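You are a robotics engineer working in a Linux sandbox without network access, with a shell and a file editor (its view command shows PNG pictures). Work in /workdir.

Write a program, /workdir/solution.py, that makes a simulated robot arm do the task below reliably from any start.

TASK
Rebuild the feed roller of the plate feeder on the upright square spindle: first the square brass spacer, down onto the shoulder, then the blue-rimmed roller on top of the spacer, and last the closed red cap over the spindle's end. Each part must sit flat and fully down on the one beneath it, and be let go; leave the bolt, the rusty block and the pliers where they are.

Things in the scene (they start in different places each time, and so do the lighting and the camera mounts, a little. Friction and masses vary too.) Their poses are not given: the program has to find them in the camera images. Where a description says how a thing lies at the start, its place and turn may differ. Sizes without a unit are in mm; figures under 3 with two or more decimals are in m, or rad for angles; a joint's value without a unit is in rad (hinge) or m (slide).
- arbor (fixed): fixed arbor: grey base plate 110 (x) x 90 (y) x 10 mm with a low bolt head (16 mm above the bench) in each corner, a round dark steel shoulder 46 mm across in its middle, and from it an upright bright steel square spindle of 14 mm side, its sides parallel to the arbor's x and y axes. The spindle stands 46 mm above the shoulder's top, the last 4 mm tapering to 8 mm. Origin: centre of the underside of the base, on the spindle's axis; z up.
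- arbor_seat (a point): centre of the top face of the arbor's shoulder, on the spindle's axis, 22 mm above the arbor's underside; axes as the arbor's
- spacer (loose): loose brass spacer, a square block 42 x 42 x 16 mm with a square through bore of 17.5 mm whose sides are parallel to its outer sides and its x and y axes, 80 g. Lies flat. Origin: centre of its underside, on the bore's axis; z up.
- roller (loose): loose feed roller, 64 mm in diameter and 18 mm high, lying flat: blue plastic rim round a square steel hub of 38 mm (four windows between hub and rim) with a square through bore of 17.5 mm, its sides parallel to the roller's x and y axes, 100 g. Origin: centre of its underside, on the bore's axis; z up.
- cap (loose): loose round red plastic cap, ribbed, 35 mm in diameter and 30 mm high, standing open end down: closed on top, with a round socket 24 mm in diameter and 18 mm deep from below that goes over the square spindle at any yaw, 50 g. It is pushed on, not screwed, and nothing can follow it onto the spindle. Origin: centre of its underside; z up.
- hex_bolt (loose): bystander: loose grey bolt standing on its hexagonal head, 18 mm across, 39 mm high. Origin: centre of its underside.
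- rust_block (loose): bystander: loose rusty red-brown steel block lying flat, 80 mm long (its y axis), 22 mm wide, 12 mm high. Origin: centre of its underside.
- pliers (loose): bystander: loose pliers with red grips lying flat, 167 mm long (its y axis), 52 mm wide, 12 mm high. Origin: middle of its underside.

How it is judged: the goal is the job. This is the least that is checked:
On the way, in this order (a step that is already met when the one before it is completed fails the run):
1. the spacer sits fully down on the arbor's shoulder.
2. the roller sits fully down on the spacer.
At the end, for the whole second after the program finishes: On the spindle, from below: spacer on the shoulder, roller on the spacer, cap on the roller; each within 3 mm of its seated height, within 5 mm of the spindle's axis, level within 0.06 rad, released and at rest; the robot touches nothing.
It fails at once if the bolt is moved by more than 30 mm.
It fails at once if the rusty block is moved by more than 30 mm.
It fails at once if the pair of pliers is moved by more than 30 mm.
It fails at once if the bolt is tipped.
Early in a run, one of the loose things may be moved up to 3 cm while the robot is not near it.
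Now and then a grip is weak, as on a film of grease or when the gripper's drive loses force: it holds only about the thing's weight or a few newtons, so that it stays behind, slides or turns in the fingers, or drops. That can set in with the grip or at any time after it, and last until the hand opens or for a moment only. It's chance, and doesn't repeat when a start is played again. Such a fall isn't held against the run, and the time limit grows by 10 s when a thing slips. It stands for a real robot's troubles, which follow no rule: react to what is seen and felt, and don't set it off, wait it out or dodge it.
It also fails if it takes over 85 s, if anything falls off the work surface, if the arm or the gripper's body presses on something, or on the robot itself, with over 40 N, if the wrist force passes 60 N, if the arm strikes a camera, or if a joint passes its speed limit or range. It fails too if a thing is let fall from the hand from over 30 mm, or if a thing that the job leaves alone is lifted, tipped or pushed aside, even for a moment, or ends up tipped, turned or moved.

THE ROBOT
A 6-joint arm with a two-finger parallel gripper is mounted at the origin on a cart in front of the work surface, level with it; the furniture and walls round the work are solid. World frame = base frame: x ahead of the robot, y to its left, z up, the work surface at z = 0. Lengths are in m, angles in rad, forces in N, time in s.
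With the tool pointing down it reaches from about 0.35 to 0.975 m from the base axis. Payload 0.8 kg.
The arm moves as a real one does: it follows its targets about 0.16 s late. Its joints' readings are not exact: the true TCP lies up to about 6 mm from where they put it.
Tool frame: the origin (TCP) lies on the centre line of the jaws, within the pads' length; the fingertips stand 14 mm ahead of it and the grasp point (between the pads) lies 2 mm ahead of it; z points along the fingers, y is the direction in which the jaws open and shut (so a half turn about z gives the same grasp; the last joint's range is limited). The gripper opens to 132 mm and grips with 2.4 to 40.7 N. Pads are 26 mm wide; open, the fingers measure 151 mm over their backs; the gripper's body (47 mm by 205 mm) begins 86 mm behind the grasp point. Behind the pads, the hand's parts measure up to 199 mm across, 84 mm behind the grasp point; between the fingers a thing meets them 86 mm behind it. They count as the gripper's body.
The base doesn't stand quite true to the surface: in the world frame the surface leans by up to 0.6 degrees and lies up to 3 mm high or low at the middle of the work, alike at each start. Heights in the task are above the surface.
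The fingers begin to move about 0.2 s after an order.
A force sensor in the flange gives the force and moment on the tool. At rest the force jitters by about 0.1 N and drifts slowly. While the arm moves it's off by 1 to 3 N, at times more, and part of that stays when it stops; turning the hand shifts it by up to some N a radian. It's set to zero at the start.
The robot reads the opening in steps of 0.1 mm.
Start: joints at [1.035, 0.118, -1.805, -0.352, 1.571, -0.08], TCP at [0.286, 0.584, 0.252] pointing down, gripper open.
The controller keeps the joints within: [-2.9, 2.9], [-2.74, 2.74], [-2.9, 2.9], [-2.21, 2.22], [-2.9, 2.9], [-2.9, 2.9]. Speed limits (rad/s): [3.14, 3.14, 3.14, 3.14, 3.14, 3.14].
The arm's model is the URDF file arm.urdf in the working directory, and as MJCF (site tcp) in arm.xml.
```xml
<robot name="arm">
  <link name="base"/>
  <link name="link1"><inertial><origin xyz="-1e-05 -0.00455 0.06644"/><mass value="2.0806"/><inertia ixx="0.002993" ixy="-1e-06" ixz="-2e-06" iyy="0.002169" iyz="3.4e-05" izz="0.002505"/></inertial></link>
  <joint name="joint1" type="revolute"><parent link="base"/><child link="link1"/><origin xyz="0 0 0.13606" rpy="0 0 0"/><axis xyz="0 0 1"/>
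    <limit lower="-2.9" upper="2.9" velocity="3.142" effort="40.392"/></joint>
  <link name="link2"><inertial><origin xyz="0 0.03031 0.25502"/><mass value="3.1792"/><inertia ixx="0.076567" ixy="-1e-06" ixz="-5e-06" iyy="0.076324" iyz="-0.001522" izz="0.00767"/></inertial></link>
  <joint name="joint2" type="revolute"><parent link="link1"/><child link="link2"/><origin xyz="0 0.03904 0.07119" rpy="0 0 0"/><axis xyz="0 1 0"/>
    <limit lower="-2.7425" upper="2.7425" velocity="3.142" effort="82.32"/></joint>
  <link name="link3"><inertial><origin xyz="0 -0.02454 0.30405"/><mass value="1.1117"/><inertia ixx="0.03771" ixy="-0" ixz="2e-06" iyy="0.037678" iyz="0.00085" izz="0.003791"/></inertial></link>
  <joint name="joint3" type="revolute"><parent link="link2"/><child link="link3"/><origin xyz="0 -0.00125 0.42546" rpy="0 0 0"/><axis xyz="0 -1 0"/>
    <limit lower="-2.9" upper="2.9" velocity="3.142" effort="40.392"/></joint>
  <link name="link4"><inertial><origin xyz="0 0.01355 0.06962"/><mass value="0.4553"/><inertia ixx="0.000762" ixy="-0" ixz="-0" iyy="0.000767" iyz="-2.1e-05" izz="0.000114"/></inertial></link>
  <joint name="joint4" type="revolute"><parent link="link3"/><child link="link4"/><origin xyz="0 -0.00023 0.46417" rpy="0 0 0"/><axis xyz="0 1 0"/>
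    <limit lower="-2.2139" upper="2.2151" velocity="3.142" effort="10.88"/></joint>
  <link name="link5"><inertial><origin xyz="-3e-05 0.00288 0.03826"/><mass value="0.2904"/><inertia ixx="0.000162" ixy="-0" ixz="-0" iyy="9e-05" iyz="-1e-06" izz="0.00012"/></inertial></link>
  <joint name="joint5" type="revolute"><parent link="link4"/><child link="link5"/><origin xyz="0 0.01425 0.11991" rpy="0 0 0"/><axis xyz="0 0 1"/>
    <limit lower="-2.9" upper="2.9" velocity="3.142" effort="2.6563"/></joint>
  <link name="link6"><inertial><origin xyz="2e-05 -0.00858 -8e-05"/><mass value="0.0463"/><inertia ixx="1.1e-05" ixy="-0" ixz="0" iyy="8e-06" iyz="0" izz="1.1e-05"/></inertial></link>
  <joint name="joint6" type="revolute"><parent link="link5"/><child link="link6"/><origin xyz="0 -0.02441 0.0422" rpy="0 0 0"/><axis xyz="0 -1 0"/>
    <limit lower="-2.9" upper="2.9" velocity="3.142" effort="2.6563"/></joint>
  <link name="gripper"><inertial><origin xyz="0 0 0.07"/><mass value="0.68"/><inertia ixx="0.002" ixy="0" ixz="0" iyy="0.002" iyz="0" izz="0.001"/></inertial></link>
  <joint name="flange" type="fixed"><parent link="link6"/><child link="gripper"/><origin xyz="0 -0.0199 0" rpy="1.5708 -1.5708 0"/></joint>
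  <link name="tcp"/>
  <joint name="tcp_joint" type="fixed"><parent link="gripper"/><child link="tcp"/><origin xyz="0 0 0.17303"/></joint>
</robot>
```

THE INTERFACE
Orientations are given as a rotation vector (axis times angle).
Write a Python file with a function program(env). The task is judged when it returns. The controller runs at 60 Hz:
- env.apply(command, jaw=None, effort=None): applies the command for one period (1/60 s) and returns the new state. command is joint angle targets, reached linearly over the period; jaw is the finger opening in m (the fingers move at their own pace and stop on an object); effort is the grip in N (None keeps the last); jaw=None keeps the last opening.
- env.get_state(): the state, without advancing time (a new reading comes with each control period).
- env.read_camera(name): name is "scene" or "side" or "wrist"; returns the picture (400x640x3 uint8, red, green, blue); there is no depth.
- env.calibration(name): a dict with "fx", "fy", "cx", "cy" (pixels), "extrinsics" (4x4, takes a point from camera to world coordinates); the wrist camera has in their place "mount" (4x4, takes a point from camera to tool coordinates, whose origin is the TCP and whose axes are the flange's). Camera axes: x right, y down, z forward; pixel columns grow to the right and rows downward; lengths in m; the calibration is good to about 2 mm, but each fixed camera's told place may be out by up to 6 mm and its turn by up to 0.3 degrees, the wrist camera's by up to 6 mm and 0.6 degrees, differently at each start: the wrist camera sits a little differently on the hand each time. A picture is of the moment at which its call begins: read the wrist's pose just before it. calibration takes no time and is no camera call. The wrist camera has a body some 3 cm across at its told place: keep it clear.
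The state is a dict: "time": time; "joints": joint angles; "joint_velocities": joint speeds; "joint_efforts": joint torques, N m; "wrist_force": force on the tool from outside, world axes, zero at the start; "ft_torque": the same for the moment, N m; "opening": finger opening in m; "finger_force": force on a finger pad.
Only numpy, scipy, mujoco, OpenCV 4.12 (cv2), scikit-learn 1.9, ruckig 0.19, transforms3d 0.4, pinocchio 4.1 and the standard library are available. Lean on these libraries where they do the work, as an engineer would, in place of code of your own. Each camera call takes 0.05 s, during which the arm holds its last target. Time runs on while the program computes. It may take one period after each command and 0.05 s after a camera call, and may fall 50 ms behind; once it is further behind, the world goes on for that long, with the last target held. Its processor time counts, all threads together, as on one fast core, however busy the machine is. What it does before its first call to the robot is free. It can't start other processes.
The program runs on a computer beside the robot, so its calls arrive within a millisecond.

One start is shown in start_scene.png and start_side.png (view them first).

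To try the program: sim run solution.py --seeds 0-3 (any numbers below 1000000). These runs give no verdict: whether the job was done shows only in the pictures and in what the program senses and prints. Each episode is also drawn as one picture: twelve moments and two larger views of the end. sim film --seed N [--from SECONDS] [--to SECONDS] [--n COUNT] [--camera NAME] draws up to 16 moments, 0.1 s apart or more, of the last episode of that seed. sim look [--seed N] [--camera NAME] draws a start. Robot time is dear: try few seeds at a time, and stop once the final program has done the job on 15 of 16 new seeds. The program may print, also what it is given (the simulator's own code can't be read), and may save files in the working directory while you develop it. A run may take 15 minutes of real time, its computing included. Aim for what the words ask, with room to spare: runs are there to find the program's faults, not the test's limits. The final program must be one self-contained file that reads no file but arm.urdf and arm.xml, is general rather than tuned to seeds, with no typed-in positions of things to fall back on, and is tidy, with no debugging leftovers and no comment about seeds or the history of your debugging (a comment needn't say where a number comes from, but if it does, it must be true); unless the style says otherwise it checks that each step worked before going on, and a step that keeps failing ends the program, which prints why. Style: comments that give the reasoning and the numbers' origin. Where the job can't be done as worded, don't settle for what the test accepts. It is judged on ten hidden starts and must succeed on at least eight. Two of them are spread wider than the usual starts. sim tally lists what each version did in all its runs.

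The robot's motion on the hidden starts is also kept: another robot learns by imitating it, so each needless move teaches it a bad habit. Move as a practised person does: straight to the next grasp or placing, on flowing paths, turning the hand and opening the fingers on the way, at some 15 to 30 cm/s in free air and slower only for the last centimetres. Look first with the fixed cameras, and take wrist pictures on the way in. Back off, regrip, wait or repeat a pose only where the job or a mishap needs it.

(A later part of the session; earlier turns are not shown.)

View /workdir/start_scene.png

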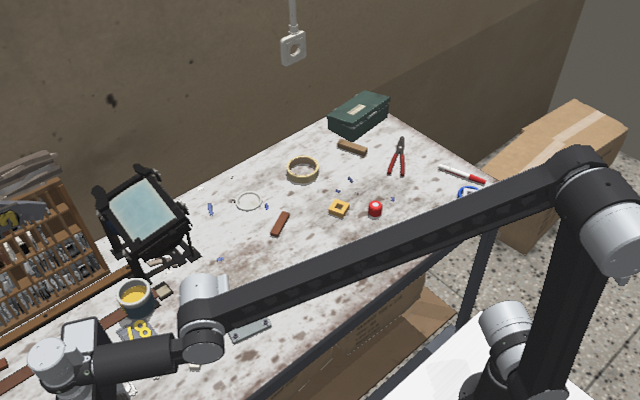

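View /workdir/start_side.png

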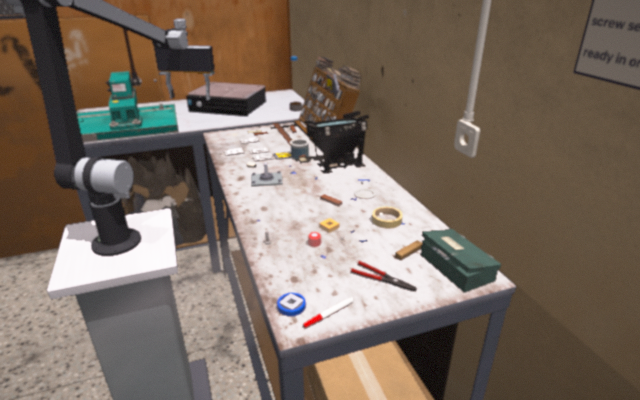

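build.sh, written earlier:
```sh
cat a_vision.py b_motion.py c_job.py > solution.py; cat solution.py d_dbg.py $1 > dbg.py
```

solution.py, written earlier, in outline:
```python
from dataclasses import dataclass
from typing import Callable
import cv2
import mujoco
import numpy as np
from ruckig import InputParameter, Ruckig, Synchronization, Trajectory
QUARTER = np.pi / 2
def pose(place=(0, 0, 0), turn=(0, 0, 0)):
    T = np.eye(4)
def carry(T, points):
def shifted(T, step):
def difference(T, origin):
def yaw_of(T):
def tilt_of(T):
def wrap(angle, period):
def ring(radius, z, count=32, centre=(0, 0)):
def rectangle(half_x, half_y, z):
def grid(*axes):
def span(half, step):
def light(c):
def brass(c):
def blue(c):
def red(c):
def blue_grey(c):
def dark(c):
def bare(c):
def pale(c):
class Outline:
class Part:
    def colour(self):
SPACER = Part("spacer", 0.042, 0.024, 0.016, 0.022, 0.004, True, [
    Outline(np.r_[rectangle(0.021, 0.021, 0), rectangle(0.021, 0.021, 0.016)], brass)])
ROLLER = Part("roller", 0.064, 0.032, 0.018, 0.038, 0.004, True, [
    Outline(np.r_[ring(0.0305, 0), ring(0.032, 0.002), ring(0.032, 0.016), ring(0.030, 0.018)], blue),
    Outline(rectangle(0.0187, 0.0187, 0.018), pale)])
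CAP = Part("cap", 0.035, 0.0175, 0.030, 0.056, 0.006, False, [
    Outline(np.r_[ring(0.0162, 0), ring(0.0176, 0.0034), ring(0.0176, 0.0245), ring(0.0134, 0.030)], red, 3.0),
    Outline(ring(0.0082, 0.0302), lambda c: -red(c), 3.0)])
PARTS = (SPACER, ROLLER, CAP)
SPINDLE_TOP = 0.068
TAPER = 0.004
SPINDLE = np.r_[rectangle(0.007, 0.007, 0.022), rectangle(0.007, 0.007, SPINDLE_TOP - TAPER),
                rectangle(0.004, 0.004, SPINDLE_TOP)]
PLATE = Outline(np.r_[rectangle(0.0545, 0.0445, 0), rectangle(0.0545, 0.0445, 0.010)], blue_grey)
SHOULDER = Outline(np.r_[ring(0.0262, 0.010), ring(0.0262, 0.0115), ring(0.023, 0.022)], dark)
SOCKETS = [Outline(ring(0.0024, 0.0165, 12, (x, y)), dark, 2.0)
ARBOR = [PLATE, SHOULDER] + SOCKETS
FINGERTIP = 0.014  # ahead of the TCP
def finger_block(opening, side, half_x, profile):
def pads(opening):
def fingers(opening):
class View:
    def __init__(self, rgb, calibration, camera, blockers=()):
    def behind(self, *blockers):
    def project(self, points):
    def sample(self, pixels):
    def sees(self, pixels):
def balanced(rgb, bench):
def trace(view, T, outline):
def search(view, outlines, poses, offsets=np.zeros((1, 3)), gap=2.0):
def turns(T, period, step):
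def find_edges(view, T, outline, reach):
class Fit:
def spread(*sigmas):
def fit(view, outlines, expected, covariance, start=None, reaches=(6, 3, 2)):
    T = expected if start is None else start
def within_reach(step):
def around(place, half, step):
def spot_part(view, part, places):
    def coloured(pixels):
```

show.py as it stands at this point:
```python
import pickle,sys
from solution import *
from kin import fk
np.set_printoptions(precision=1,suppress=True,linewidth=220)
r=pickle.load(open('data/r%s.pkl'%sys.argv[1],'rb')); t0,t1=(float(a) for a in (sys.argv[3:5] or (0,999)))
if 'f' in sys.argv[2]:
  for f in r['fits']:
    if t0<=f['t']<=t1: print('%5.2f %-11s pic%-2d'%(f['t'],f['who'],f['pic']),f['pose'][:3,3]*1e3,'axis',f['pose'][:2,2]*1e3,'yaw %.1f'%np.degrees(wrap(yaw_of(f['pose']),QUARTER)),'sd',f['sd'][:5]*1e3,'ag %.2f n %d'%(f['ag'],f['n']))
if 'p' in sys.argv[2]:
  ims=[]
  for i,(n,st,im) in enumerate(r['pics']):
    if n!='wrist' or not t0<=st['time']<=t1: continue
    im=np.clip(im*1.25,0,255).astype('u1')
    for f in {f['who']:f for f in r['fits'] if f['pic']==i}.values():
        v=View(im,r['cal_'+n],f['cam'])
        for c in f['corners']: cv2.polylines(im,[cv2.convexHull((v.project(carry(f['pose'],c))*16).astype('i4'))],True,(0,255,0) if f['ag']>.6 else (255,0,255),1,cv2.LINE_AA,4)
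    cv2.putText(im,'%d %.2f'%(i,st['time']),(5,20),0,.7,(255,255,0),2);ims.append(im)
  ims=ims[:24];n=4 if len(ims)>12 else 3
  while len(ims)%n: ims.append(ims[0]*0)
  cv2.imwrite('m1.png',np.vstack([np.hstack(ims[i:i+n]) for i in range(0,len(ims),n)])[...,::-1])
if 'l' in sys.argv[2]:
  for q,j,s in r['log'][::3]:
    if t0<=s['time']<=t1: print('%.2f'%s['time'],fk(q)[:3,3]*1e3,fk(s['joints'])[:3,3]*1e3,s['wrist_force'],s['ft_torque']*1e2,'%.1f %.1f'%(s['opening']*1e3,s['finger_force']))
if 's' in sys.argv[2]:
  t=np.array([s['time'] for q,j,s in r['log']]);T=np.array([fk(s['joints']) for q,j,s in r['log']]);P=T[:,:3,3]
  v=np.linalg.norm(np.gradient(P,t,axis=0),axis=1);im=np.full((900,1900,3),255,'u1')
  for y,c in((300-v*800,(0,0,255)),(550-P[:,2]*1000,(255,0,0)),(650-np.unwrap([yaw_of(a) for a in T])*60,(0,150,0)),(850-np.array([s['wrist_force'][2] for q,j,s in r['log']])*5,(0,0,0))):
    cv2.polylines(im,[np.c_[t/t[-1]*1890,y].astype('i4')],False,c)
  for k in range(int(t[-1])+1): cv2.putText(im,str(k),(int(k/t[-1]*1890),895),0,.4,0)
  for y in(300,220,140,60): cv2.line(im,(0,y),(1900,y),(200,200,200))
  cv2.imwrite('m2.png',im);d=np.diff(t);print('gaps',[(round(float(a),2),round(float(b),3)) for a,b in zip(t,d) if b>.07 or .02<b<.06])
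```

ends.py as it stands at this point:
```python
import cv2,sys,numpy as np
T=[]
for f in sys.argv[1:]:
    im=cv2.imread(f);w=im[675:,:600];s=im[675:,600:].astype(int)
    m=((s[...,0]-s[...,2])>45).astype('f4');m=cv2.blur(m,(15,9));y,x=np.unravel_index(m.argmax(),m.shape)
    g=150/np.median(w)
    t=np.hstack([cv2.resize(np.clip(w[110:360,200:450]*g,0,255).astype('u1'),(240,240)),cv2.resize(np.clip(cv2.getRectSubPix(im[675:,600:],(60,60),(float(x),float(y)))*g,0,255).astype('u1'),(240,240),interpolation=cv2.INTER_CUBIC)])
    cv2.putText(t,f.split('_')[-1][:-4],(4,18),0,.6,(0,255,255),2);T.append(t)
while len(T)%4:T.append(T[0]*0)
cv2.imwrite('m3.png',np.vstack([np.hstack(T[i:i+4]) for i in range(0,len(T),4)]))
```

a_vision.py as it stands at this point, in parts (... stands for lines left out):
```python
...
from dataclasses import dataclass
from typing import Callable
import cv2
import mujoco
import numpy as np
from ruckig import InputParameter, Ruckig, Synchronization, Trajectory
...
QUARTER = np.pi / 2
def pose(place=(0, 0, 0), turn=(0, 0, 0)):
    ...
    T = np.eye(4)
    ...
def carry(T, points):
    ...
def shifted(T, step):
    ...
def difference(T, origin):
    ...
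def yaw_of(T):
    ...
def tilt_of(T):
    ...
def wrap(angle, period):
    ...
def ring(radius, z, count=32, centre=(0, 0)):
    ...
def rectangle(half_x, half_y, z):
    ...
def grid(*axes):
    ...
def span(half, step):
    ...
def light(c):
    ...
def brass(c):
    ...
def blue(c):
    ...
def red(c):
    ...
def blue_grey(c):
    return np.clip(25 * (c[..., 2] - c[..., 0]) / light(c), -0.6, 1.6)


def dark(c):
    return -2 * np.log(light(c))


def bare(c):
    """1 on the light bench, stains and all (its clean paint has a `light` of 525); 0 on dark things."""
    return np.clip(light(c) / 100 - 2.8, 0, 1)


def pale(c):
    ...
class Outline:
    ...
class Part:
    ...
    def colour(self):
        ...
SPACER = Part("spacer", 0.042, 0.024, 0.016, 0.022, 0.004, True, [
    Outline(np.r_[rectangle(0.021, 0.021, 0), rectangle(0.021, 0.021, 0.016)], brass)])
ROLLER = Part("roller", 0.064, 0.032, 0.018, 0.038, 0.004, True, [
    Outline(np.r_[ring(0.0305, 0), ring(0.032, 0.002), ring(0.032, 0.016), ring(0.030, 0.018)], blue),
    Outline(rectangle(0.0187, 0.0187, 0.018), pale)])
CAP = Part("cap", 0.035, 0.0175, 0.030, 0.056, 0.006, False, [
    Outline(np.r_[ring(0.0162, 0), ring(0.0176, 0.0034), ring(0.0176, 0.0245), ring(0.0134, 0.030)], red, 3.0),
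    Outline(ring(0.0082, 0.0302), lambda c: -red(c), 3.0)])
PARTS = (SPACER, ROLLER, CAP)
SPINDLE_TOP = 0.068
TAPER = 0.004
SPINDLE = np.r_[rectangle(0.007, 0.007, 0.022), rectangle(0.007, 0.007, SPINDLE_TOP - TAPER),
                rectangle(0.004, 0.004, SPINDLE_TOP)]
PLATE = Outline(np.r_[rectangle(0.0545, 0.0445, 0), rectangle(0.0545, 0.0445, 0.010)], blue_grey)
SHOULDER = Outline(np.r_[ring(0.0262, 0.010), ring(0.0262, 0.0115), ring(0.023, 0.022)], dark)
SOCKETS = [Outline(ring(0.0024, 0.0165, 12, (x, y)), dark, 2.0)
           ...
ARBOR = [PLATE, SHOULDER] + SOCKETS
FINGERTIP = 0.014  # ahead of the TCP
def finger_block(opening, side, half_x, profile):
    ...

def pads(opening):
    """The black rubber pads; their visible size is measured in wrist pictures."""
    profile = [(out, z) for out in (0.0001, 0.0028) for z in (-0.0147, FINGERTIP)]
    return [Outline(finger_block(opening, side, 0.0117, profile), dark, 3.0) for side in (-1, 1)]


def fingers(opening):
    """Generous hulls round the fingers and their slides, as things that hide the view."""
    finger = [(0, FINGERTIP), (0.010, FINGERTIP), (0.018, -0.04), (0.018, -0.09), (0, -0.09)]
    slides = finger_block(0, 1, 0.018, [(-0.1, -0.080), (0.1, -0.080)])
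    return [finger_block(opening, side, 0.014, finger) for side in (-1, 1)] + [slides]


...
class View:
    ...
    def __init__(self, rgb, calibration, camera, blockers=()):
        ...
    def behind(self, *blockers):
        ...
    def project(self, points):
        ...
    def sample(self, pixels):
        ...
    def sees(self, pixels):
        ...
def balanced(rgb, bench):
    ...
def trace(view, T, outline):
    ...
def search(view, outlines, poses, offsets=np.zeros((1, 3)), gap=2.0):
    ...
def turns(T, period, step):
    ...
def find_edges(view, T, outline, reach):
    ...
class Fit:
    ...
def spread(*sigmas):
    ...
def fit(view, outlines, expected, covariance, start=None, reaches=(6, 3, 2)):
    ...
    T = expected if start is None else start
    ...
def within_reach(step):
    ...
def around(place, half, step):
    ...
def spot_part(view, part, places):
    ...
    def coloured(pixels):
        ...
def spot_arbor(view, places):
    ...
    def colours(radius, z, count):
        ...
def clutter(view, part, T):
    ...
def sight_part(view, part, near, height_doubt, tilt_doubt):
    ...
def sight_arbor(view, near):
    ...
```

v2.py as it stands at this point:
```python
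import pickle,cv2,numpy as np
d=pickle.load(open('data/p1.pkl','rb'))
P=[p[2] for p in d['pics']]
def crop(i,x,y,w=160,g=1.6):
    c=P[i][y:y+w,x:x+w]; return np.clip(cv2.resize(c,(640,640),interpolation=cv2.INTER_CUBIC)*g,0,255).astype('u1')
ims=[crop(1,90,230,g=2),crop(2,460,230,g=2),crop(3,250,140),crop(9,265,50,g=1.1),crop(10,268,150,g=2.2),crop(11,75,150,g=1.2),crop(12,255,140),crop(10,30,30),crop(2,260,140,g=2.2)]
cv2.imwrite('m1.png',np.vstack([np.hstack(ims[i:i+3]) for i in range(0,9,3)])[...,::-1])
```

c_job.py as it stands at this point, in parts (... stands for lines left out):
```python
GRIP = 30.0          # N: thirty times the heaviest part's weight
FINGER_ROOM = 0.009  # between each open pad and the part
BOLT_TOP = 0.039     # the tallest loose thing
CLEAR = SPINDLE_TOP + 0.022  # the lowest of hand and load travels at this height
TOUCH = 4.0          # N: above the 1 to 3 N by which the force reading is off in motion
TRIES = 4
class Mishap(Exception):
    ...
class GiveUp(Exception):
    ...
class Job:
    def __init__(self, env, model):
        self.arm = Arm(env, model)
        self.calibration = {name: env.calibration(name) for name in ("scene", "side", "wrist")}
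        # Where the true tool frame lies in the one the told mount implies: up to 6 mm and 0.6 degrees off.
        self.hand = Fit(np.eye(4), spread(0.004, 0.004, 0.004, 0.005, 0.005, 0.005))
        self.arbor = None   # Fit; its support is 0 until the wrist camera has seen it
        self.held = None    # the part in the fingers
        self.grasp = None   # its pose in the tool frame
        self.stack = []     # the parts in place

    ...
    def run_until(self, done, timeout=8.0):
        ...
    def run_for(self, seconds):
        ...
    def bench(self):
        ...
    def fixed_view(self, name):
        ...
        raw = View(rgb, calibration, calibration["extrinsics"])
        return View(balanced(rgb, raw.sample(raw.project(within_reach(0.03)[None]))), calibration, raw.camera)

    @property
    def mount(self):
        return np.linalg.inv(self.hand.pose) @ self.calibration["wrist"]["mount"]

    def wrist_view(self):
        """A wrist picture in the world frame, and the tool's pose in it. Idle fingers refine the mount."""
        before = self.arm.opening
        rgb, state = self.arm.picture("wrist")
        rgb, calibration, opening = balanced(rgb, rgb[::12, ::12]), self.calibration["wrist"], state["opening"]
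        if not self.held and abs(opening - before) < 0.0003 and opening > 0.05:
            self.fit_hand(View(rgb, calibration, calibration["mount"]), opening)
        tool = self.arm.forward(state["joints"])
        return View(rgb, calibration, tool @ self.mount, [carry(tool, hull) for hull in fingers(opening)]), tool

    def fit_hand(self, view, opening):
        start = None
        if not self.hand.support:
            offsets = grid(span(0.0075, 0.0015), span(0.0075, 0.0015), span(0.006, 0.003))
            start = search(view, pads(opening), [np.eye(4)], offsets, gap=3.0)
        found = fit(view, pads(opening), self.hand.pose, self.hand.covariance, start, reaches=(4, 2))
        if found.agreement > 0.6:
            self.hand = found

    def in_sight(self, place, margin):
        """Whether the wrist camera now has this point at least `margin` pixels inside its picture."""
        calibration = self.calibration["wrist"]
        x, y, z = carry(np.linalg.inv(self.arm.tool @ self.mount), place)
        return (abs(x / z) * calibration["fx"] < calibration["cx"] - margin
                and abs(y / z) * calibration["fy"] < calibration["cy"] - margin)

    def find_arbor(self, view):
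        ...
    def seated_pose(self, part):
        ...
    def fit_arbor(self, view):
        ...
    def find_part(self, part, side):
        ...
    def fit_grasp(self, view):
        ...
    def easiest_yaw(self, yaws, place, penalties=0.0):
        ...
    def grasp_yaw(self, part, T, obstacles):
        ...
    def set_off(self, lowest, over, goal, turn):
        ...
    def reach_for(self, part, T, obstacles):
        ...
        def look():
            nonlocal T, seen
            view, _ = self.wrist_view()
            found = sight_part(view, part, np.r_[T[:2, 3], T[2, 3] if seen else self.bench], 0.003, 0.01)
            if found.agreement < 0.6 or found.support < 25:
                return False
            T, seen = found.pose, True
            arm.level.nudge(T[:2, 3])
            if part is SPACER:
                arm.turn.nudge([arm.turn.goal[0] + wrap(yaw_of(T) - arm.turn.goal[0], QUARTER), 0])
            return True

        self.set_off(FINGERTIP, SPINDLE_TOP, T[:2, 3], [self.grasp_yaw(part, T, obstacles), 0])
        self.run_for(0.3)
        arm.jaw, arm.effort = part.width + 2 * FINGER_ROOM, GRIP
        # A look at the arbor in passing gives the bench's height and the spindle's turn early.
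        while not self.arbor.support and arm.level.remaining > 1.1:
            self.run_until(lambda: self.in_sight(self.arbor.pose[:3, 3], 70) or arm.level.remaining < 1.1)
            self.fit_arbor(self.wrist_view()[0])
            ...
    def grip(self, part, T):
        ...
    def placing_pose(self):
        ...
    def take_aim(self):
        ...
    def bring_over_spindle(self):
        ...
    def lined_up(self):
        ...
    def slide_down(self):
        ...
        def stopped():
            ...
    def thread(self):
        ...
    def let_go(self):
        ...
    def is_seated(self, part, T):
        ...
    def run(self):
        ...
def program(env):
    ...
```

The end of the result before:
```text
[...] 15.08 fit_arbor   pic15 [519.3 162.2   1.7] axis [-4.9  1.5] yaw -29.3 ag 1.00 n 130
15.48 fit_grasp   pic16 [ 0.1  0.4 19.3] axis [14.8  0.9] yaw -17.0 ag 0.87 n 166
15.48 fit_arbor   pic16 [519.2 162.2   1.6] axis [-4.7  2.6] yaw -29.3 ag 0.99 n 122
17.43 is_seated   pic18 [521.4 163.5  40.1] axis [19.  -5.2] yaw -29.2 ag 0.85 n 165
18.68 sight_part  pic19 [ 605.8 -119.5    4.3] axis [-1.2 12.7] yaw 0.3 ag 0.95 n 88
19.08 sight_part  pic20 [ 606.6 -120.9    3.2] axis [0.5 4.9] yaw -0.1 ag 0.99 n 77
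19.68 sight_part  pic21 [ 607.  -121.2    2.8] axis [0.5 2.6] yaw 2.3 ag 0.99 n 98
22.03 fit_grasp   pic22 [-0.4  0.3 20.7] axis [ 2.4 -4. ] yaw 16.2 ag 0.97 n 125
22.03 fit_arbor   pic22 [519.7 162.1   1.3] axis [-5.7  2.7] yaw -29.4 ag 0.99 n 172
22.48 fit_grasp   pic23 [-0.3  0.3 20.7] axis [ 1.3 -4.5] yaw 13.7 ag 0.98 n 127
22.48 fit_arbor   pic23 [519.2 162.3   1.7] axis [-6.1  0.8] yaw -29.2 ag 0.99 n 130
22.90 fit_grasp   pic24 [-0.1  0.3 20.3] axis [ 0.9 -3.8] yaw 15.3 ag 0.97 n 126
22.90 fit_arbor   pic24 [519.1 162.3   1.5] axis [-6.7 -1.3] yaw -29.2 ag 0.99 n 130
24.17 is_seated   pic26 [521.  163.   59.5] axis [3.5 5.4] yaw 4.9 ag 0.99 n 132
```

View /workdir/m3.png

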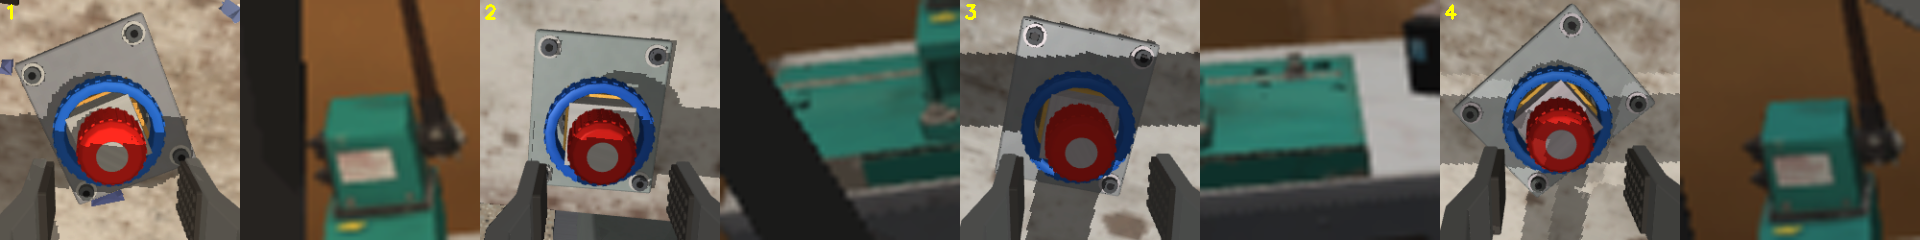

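```bash
cd /workdir; sed -i 's/m=((s\[...,0\]-s\[...,2\])>45)/m=((s[...,0]-s[...,1])>35)/' ends.py; cat > t7.py <<'E'
import pickle,sys
from solution import *
rows=[]
for t in sys.argv[1:]:
    r=pickle.load(open('data/r%s.pkl'%t,'rb'));ims=[]
    for f in [f for f in r['fits'] if f['who']=='fit_hand' and f['pic'] in(1,5)]:
        im=r['pics'][f['pic']][2];v=View(im,r['cal_wrist'],f['cam']);im=balanced(im,im[::12,::12])
        for P in f['corners']:
            uv=v.project(carry(f['pose'],P));c=uv.mean(0).astype(int)-60
            z=np.clip(cv2.resize(im[c[1]:c[1]+120,c[0]:c[0]+120],None,fx=4,fy=4,interpolation=cv2.INTER_CUBIC)*1.5,0,255).astype('u1')
            cv2.polylines(z,[cv2.convexHull(((uv-c+.5)*4).astype('i4'))],True,(0,255,0));ims.append(z)
    rows.append(np.hstack(ims))
cv2.imwrite('m1.png',np.vstack(rows)[...,::-1])
E
python t7.py 4968 5513 5169
```

View /workdir/m1.png

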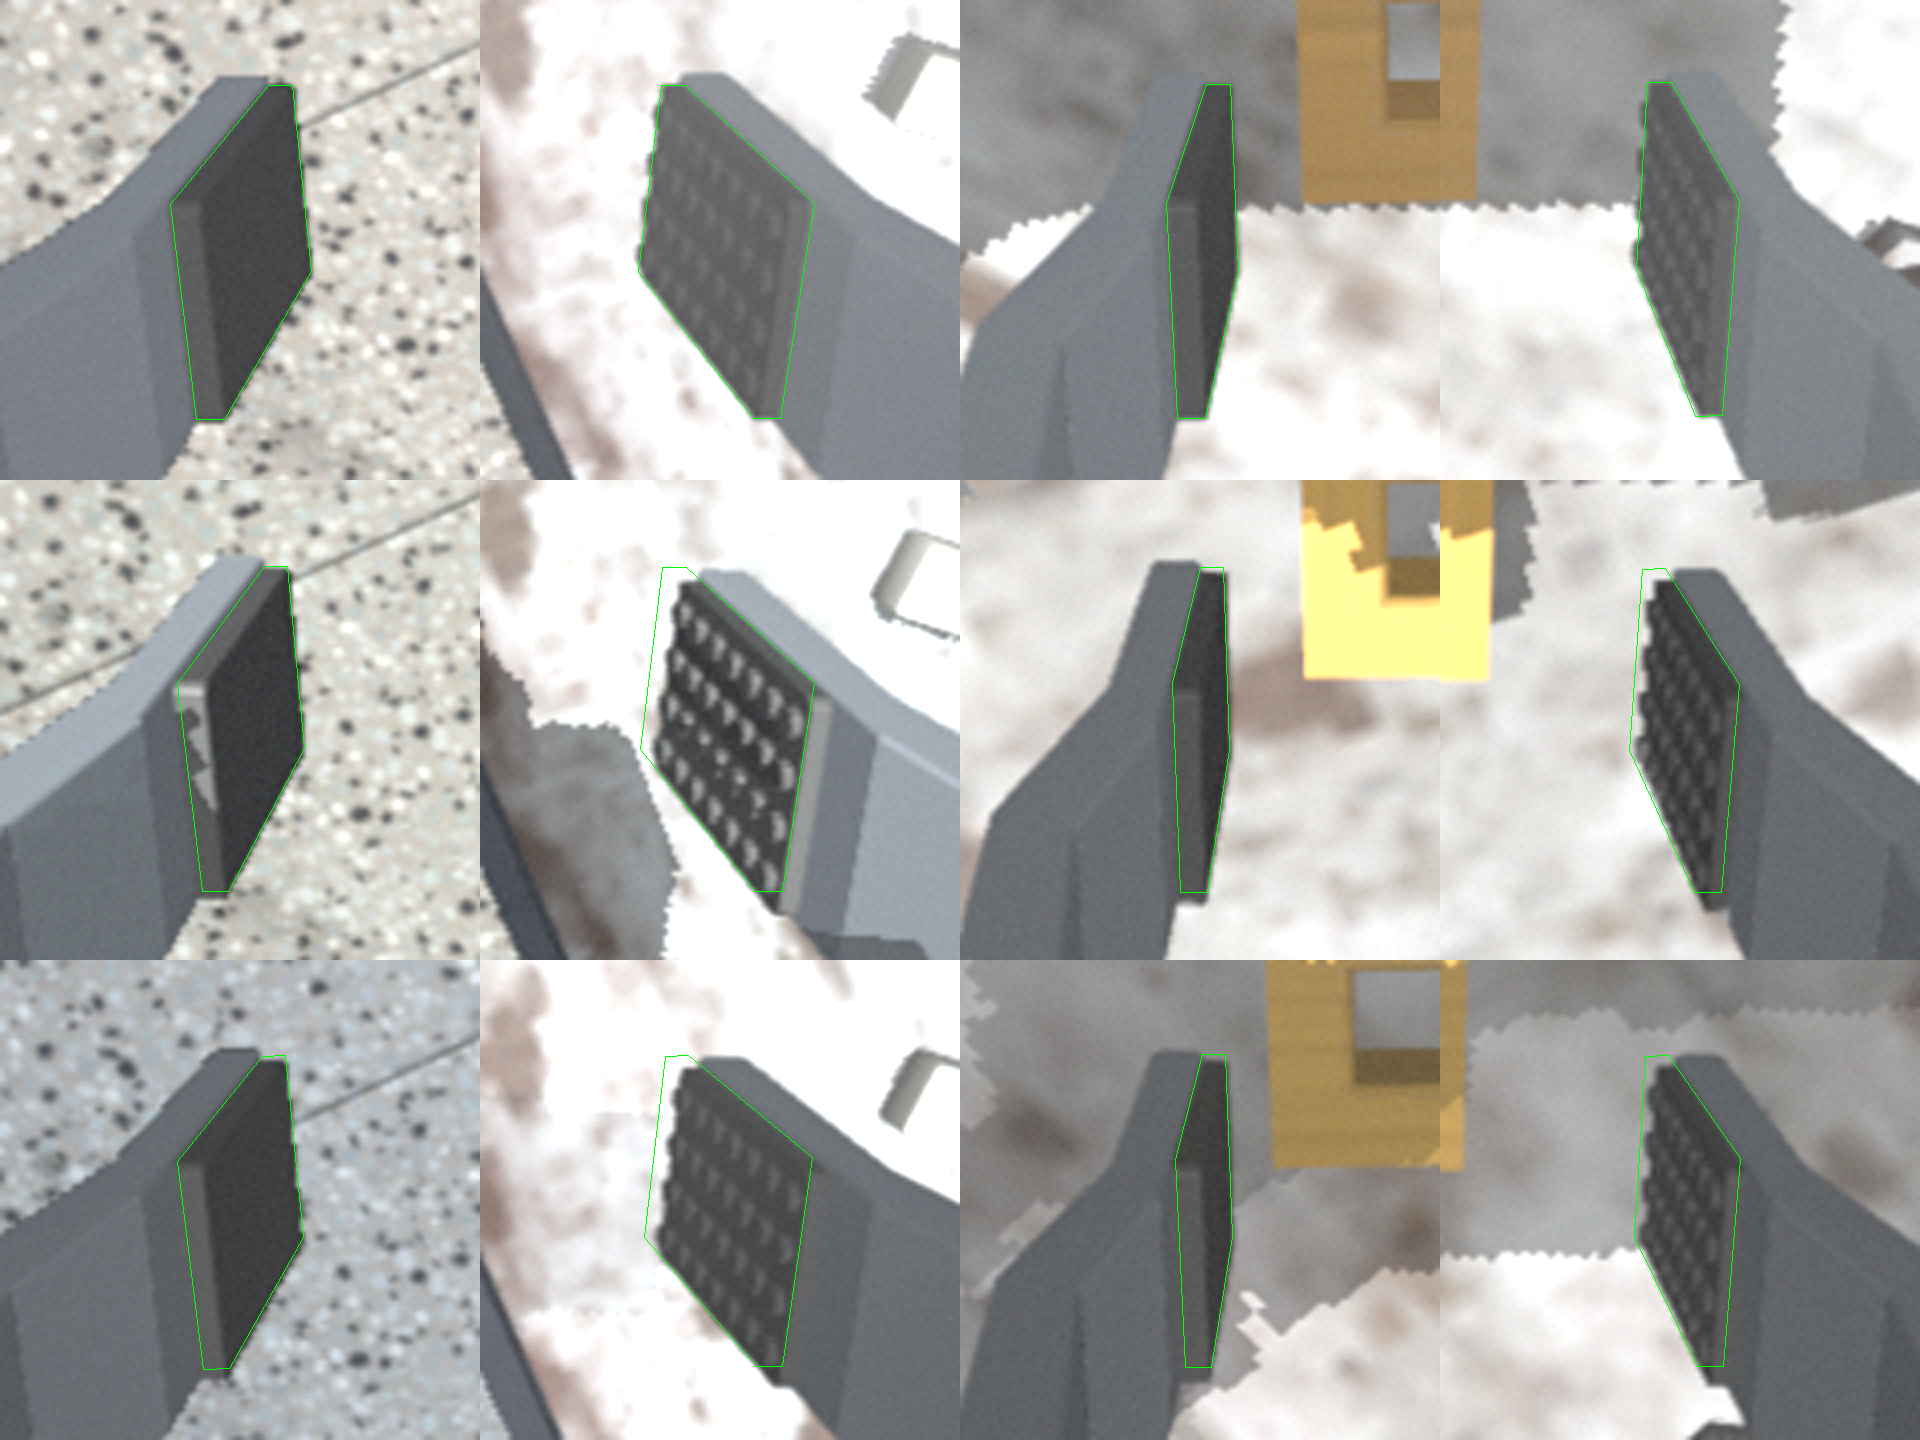

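```bash
cd /workdir; export OMP_NUM_THREADS=1 OPENBLAS_NUM_THREADS=1; for s in 0 1 2 3 4 $(seq 10 52); do f=$(sim look --seed $s --camera wrist | cut -d' ' -f2); mv $f looks/wrist_$s.png; done
python - <<'E'
s=open('a_vision.py').read()
a=s.index('def pads(');b=s.index('def fingers(')
s=s[:a]+'''def fingertips(opening):
    """Each black pad, alone and with the steel tip that carries it; sizes as measured in wrist pictures."""
    outlines = []
    for side in (-1, 1):
        pad = finger_block(opening, side, 0.0117, grid([0.0001, 0.0028], [-0.0147, FINGERTIP]))
        steel = finger_block(opening, side, 0.013, grid([0.0028, 0.0095], [-0.0147, FINGERTIP]))
        outlines += [Outline(pad, dark), Outline(np.r_[pad, steel], dark)]
    return outlines


'''+s[b:]
s+='''

def sight_hand(view, opening):
    """Where the true tool frame lies in the one the told mount implies: up to 6 mm and 0.6 degrees off."""
    outlines, start = fingertips(opening), np.eye(4)
    for half, step, gap in ((0.008, 0.002, 4.0), (0.002, 0.0007, 1.5)):
        along_ray = np.outer(span(2 * half / 3 + 0.002, 2 * step), view.camera[:3, 3] / view.camera[2, 3])
        offsets = (around(0, half, step)[:, None] + along_ray).reshape(-1, 3)
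        start = search(view, outlines, [start], offsets, gap)
    return fit(view, outlines, np.eye(4), spread(0.004, 0.004, 0.004, 0.005, 0.005, 0.005), start, (5, 3, 2))
'''
open('a_vision.py','w').write(s)
E
cat > t8.py <<'E'
import pickle,time
from a_vision import *
np.set_printoptions(precision=1,suppress=True,linewidth=220)
cal=pickle.load(open('data/p1.pkl','rb'))['cal'];ims=[];D=[]
for s in [0,1,2,3,4]+list(range(10,53)):
    im=cv2.imread(f'looks/wrist_{s}.png')[...,::-1].copy();im=balanced(im,im[::12,::12]);v=View(im,cal,cal['mount']);t=time.process_time();f=sight_hand(v,.1324);t=time.process_time()-t
    D.append(difference(f.pose,np.eye(4))*1e3);print(s,D[-1],'%.2f %.3f'%(f.agreement,t))
    for k in(0,2):
        o=fingertips(.1324)[k:k+2];c=v.project(carry(f.pose,o[1].corners)).mean(0).astype(int)-[38,55]
        z=np.clip(cv2.resize(im[c[1]:c[1]+110,c[0]:c[0]+76],None,fx=2,fy=2,interpolation=cv2.INTER_CUBIC)*1.3,0,255).astype('u1')
        cv2.polylines(z,[cv2.convexHull(((v.project(carry(f.pose,o[1].corners))-c+.5)*2).astype('i4'))],True,(0,255,0));ims.append(z)
print(np.mean(D,0),np.std(D,0))
cv2.imwrite('m1.png',np.vstack([np.hstack(ims[i:i+12]) for i in range(0,96,12)])[...,::-1])
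E
python t8.py
```

View /workdir/m1.png

```text
0 [-3.2  1.4 -3.5  0.7 -2.3 -8.3] 0.72 0.017
1 [-2.3 -4.2 -2.9  0.2 -0.5 -4.8] 0.62 0.015
2 [-4.5  0.3  1.  -0.8  0.7 -7.6] 0.50 0.015
3 [ 0.3 -0.2 -4.3 -2.3 -1.2 -5.9] 0.73 0.015
4 [ 1.3  0.1  2.7  3.   0.7 -4.7] 0.59 0.014
10 [-3.4 -4.1  1.1 -1.6  0.4 -7.3] 0.69 0.014
11 [-4.5  2.  -0.3 -3.1  0.4  2.3] 0.58 0.014
12 [ 2.  -0.6 -5.6  2.1 -0.8  1.8] 0.59 0.014
13 [ 0.   2.9 -4.5 -8.3  2.2 -2.6] 0.72 0.014
14 [-2.5  1.2 -2.8  1.3  1.2 -1.3] 0.63 0.014
15 [ 0.7 -5.4 -5.6  3.9 -1.8  0.5] 0.58 0.014
16 [-3.1 -0.9 -5.1 -2.4 -1.4  1.8] 0.55 0.013
17 [ 3.6 -0.9 -5.8 -4.5  0.6  6.2] 0.60 0.014
18 [-3.4  0.6 -6.  -6.  -0.5  0.4] 0.71 0.015
19 [-1.3 -3.1 -1.7 -1.6  0.3  5.8] 0.58 0.015
20 [ 0.2  0.2 -4.1  2.6 -0.8 -2.1] 0.59 0.014
21 [ 2.2  0.4 -3.7 -1.8  1.6  0.8] 0.60 0.014
22 [-1.7  0.9 -0.2  1.6  2.  -3.1] 0.60 0.014
23 [-1.3  0.5 -7.  -4.2 -1.6  1.5] 0.56 0.014
24 [ 4.9 -4.6  0.   2.8 -0.8 -4. ] 0.59 0.014
25 [-2.3 -4.  -2.6  0.9  0.5 -7.9] 0.63 0.014
26 [-4.6 -1.5 -3.6  0.8 -2.4  4.5] 0.61 0.015
27 [ 0.5  3.7 -0.  -5.5  0.1 -1.8] 0.64 0.014
28 [ 3.  -2.5  0.3 -2.8  3.2  0.9] 0.59 0.015
29 [-2.9  0.5 -4.8  3.   0.7 -7.4] 0.58 0.014
30 [-3.  -0.1  0.6  2.7  1.7 -2.3] 0.59 0.014
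31 [  3.1   4.2  -2.6 -10.8  -1.7   3.1] 0.68 0.013
32 [ 0.5 -1.  -4.4 -0.1 -0.6  5.7] 0.59 0.014
33 [ 5.4 -0.  -0.9 -0.9 -0.6  4.9] 0.59 0.014
34 [-3.4 -2.2 -2.9 -4.5  1.7 -1.1] 0.64 0.014
35 [-3.4  1.   2.   4.1  0.3 -5.1] 0.59 0.014
36 [ 1.   2.2  0.9  1.   1.5 -1.1] 0.58 0.015
37 [-1.3 -1.4  1.7 -2.7  2.7  1.4] 0.60 0.014
38 [-2.9  1.  -3.6 -0.9 -0.8  3.7] 0.59 0.014
39 [ 2.3  2.6 -2.   2.6 -0.8 -1.2] 0.59 0.013
40 [-0.9 -4.3  2.6 -0.7 -2.5 -6.8] 0.69 0.013
41 [ 3.1 -0.2 -6.4 -7.9 -1.8 -2.2] 0.73 0.014
42 [-0.3 -2.3 -2.3  0.4  1.6 -3.3] 0.60 0.014
43 [ 4.4  0.  -3.  -1.2  3.3  5.3] 0.61 0.014
44 [-0.6 -3.8 -6.1 -1.5 -2.7  0.1] 0.59 0.014
45 [-2.9 -0.1 -0.5 -1.9 -0.1  1.3] 0.57 0.014
46 [ 4.  -0.5 -2.1  3.4  2.6 -5.3] 0.58 0.014
47 [  2.2  -0.9   1.9 -11.4  -1.5  -3.7] 0.71 0.014
48 [ 5.3 -3.6  0.2 -1.7  1.9  1.6] 0.60 0.014
49 [ 2.6  2.  -2.4  0.4 -1.7 -4.8] 0.64 0.014
50 [ 0.2  2.3 -2.4 -0.5 -1.7  2.8] 0.60 0.015
51 [ 1.7 -2.   2.9  2.6  2.8 -1.1] 0.60 0.014
52 [-4.  -0.7  2.5  0.5 -1.9 -1.1] 0.54 0.014
[-0.2 -0.5 -2.  -1.1  0.1 -1.1] [2.9 2.3 2.8 3.6 1.6 4. ]
```

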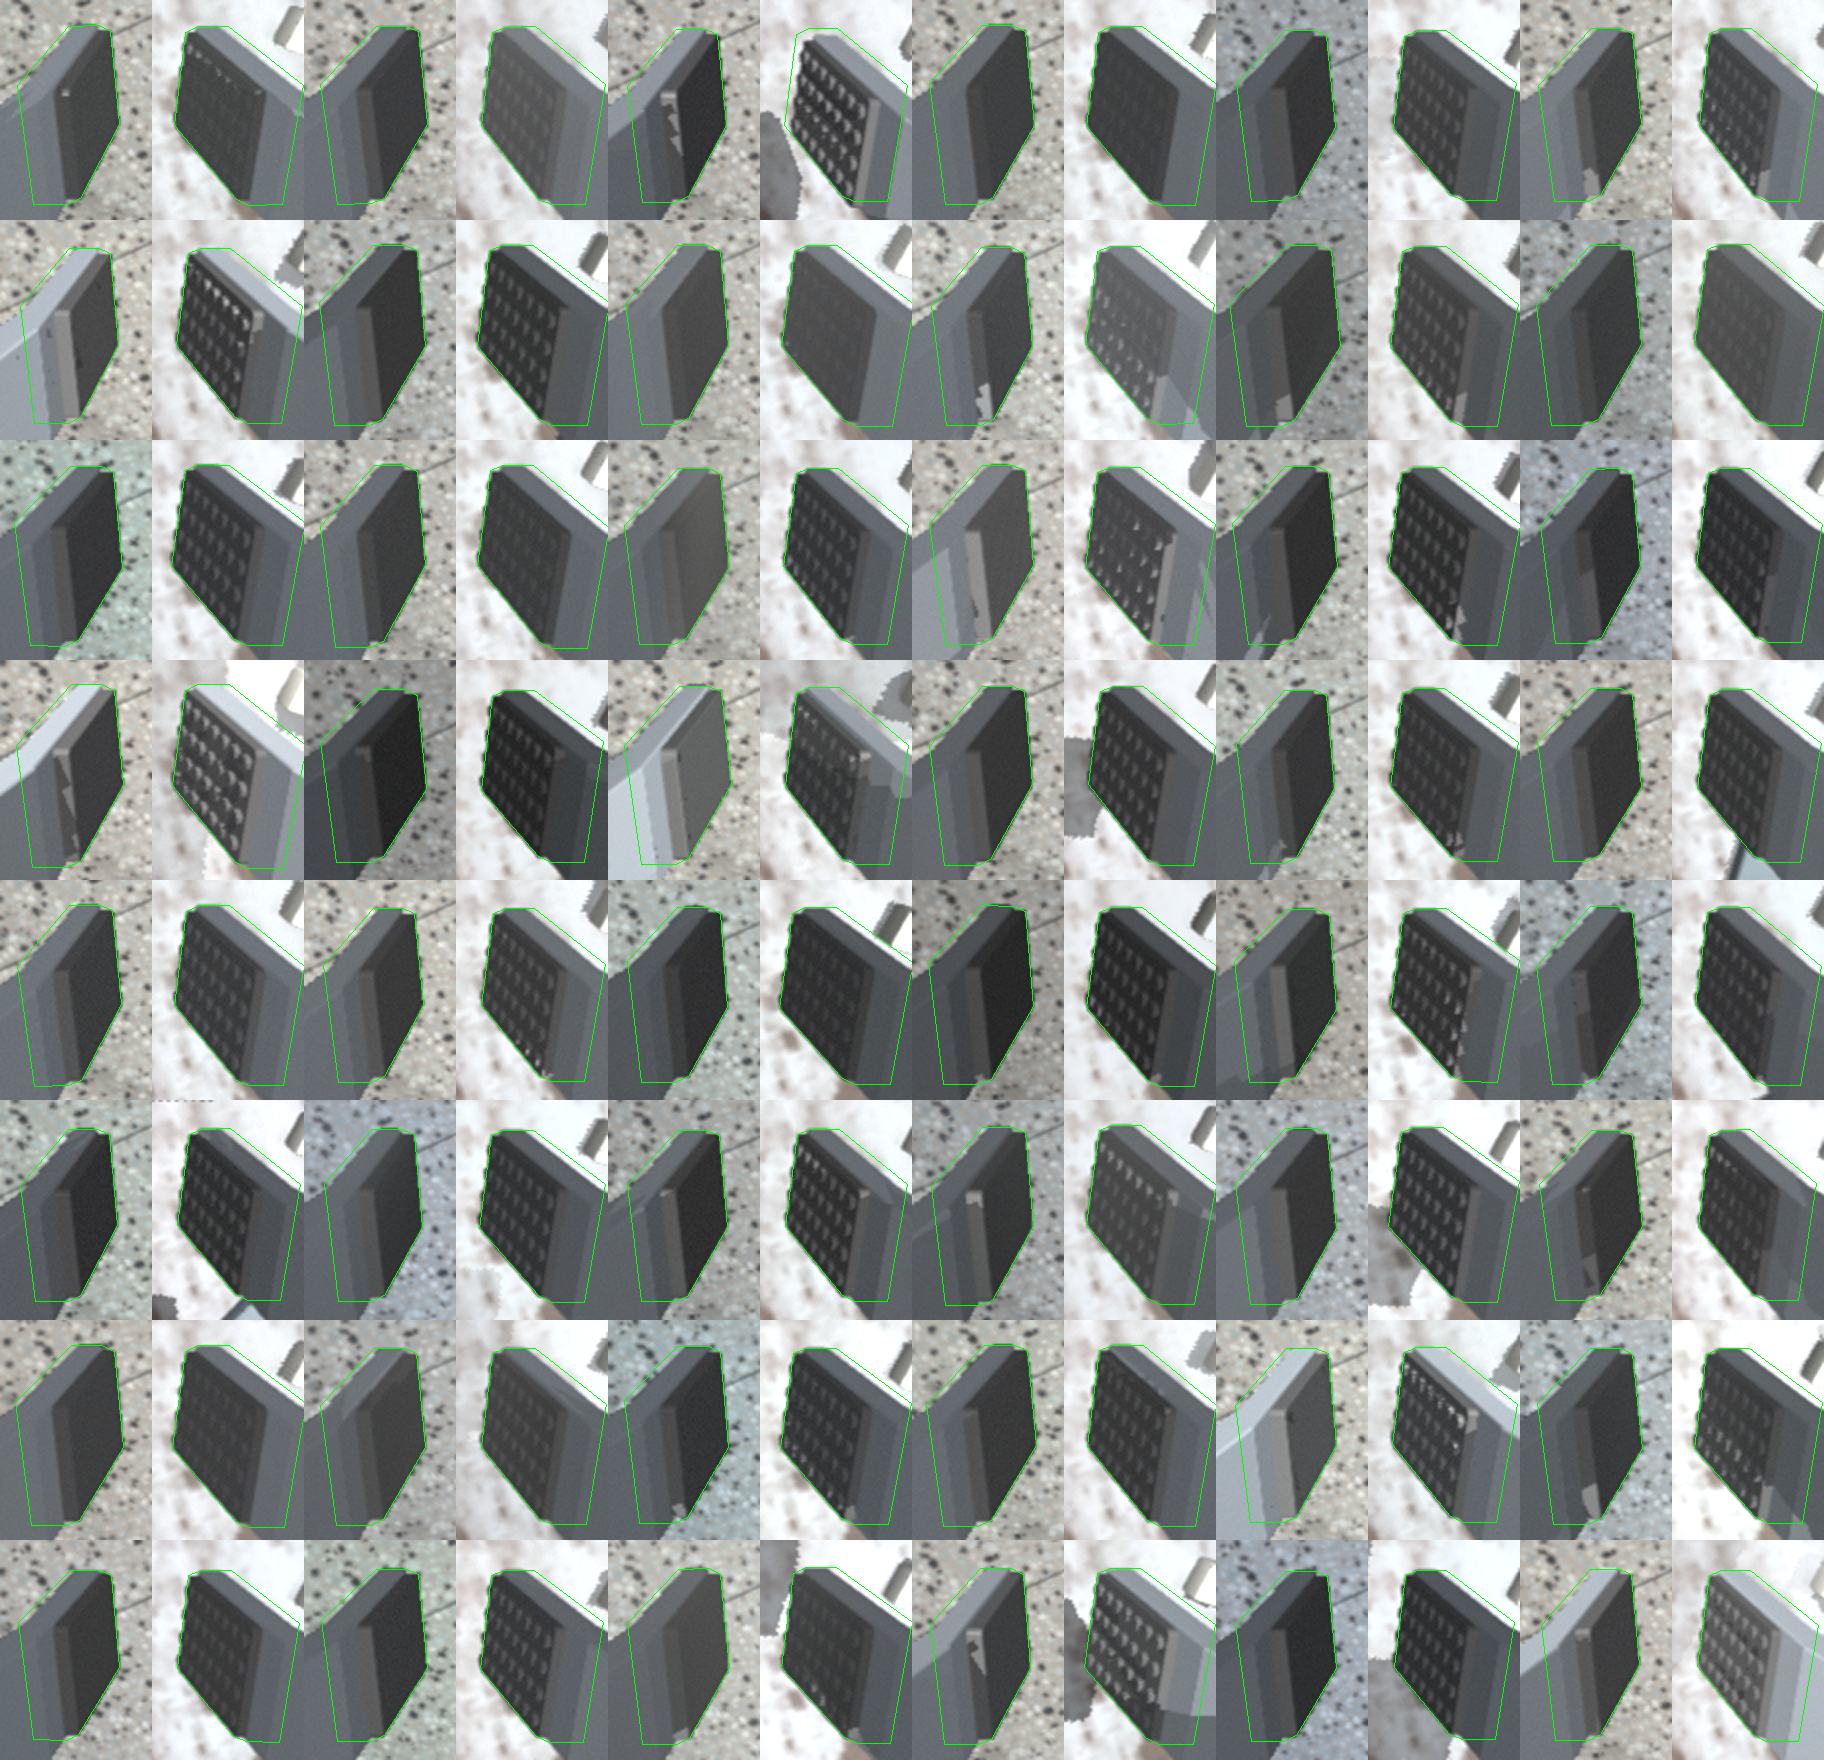

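```bash
cd /workdir; export OMP_NUM_THREADS=1 OPENBLAS_NUM_THREADS=1; python - <<'E'
s=open('a_vision.py').read()
s=s.replace("grid([0.0028, 0.0095]","grid([0.0028, 0.0085]").replace("[Outline(pad, dark), Outline(np.r_[pad, steel], dark)]","[Outline(pad, backlit), Outline(np.r_[pad, steel], backlit)]")
s=s.replace('''def bare(c):''','''def backlit(c):
    """Darkness on a linear scale: a bright background then counts for more than glints on the thing."""
    return -light(c) / 150


def bare(c):''')
open('a_vision.py','w').write(s)
s=open('c_job.py').read()
a=s.index('        # Where the true tool');b=s.index('        self.arbor = None')
s=s[:a]+'        self.mount = self.calibration["wrist"]["mount"]\n'+s[b:]
a=s.index('    @property\n    def mount');b=s.index('    def in_sight')
s=s[:a]+'''    def wrist_view(self):
        """A wrist picture in the world frame, and the tool's pose at its moment."""
        rgb, state = self.arm.picture("wrist")
        tool = self.arm.forward(state["joints"])
        blockers = [carry(tool, hull) for hull in fingers(state["opening"])]
        return View(balanced(rgb, rgb[::12, ::12]), self.calibration["wrist"], tool @ self.mount, blockers), tool

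    def find_mount(self):
        """Correct the told mount from where the wide-open fingers appear in the wrist picture."""
        view, _ = self.wrist_view()
        found = sight_hand(View(view.rgb, view.calibration, self.mount), self.arm.opening)
        if found.agreement > 0.35:
            self.mount = np.linalg.inv(found.pose) @ self.mount
        else:
            print("The fingers don't show clearly; going on with the wrist camera's told mount.")

'''+s[b:]
s=s.replace("        self.wrist_view()\n        for part","        self.find_mount()\n        for part")
open('c_job.py','w').write(s)
E
python t8.py | awk 'NR<=5||NR>48||$(NF-1)<0.56'
cat > x_bias.py <<'E'
_g=Job.grip
def grip(s,part,T):
    a=s.arm;s.run_for(.4);z=a.z;f=a.upward_force(15);a.height.aim(z-.012,.005);s.run_until(lambda:a.upward_force()>f+1.2,3)
    print(part.name,'tip gap %.1f'%((z-a.tool[2,3])*1e3));a.height.aim(z);s.run_for(1);_g(s,part,T)
Job.grip=grip
_t0=Job.thread
def thread(s):
    a=s.arm;tip=s.placing_pose()[0][2];a.height.aim(tip-(.0085 if s.held is CAP else .018),.02);s.run_for(a.height.remaining+.4);g=a.level.goal.copy();R=a.tool[:2,:2];out=[]
    for d in((0,0),(1,0),(-1,0),(0,0),(0,1),(0,-1)):
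        a.level.aim(g+R@d*.005,.02);s.run_for(a.level.remaining+.5);v,tool=s.wrist_view();s.fit_arbor(v.behind(carry(tool@s.grasp,s.held.outlines[0].corners)))
        out.append(np.round(R.T@((tool@s.grasp)[:2,3]-carry(s.arbor.pose,np.array([0,0,.064]))[:2])*1e3,1))
    print(s.held.name,*out);a.level.aim(g);s.run_for(.8);_t0(s)
Job.thread=thread
E
sh build.sh x_bias.py; sim run dbg.py --seeds 5-6
```

```text
0 [-3.2  1.5 -3.4  1.2 -0.3 -7.1] 0.82 0.017
1 [-2.4 -4.  -2.6  3.1  0.6 -2.5] 0.68 0.015
2 [-4.5  0.8 -0.6 -3.6  1.1  2.6] 0.70 0.014
3 [ 0.2 -0.2 -4.3 -1.9  0.9 -5.3] 0.82 0.013
4 [ 1.   0.2  3.1  4.2  1.8 -3.9] 0.64 0.013
45 [-3.  -0.1 -0.1 -1.9  0.4  2.2] 0.55 0.013
[-0.3 -0.5 -1.7  0.3  1.4  0.3] [2.9 2.3 2.8 3.1 1.5 3.8]
seed 5: ran (44.4 s, 0.05 s of it while the program computed)
  peaks (forces smoothed over 0.04 s; joint_speed as a share of its limit): {'wrist_N': 6.71, 'joint_speed': 0.34}
  printed:
    [5.58] spacer tip gap 2.0
    [17.52] spacer [ 0.1 -0.1] [ 1.8 -0.3] [-1.6  1.5] [-1.7  1.5] [0.6 1.3] [ 1.8 -1.9]
    [23.33] roller tip gap 2.2
    [34.30] roller [ 0.2 -0.1] [ 2.4 -0.6] [-1.5  1. ] [-1.6  0.9] [-1.6  0.9] [ 1.4 -2. ]
    [41.22] cap tip gap 4.2
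    Traceback (most recent call last):
      File "/workdir/dbg.py", line 925, in program
        try: _program(_Env(env))
             ~~~~~~~~^^^^^^^^^^^
      File "/workdir/dbg.py", line 892, in program
        Job(env, model).run()
        ~~~~~~~~~~~~~~~~~~~^^
      File "/workdir/dbg.py", line 879, in run
        self.bring_over_spindle()
        ~~~~~~~~~~~~~~~~~~~~~~~^^
      File "/workdir/dbg.py", line 920, in h
        _job[:]=[s]; t=_now[0]; r=g(s,*a,**k); _rec.setdefault('ev',[]).append((n,t,_now[0],r if isinstance(r,(float,bool,np.bool_)) else None)); return r
                                  ~^^^^^^^^^^
      File "/workdir/dbg.py", line 813, in bring_over_spindle
        self.run_until(lambda: arm.level.remaining < remaining)
        ~~~~~~~~~~~~~~^^^^^^^^^^^^^^^^^^^^^^^^^^^^^^^^^^^^^^^^^
      File "/workdir/dbg.py", line 606, in run_until
        raise Mishap(f"the {part.name} slipped out of the fingers")
    program.Mishap: the cap slipped out of the fingers
    
    rec 3820 reach@4.5 grip@6.9 bring@10.4 slide@19.4=0.4 let_g@19.7 is_se@19.7=True reach@22.2 grip@24.7 bring@27.2 slide@35.8=0.5 let_g@36.0 is_se@36.1=True reach@39.7 grip@42.5
seed 6: ran (18.9 s)
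  peaks (forces smoothed over 0.04 s; joint_speed as a share of its limit): {'wrist_N': 9.6, 'joint_speed': 0.2}
  printed:
    [5.37] spacer tip gap 1.6
    [16.15] spacer [0.3 0.1] [ 1.6 -1.2] [-1.  -1.3] [-1.7 -1.2] [-0.2  1.7] [-1.7 -1.7]
    [17.60] Stopped: blocked 0.006755946939902675.
    rec 7676 reach@4.4 grip@6.7 bring@8.9 slide@17.6=6.8
seed 5 drawn, picture: /workdir/pics/film_11_5.png
seed 6 drawn, picture: /workdir/pics/film_11_6.png
2 run
```

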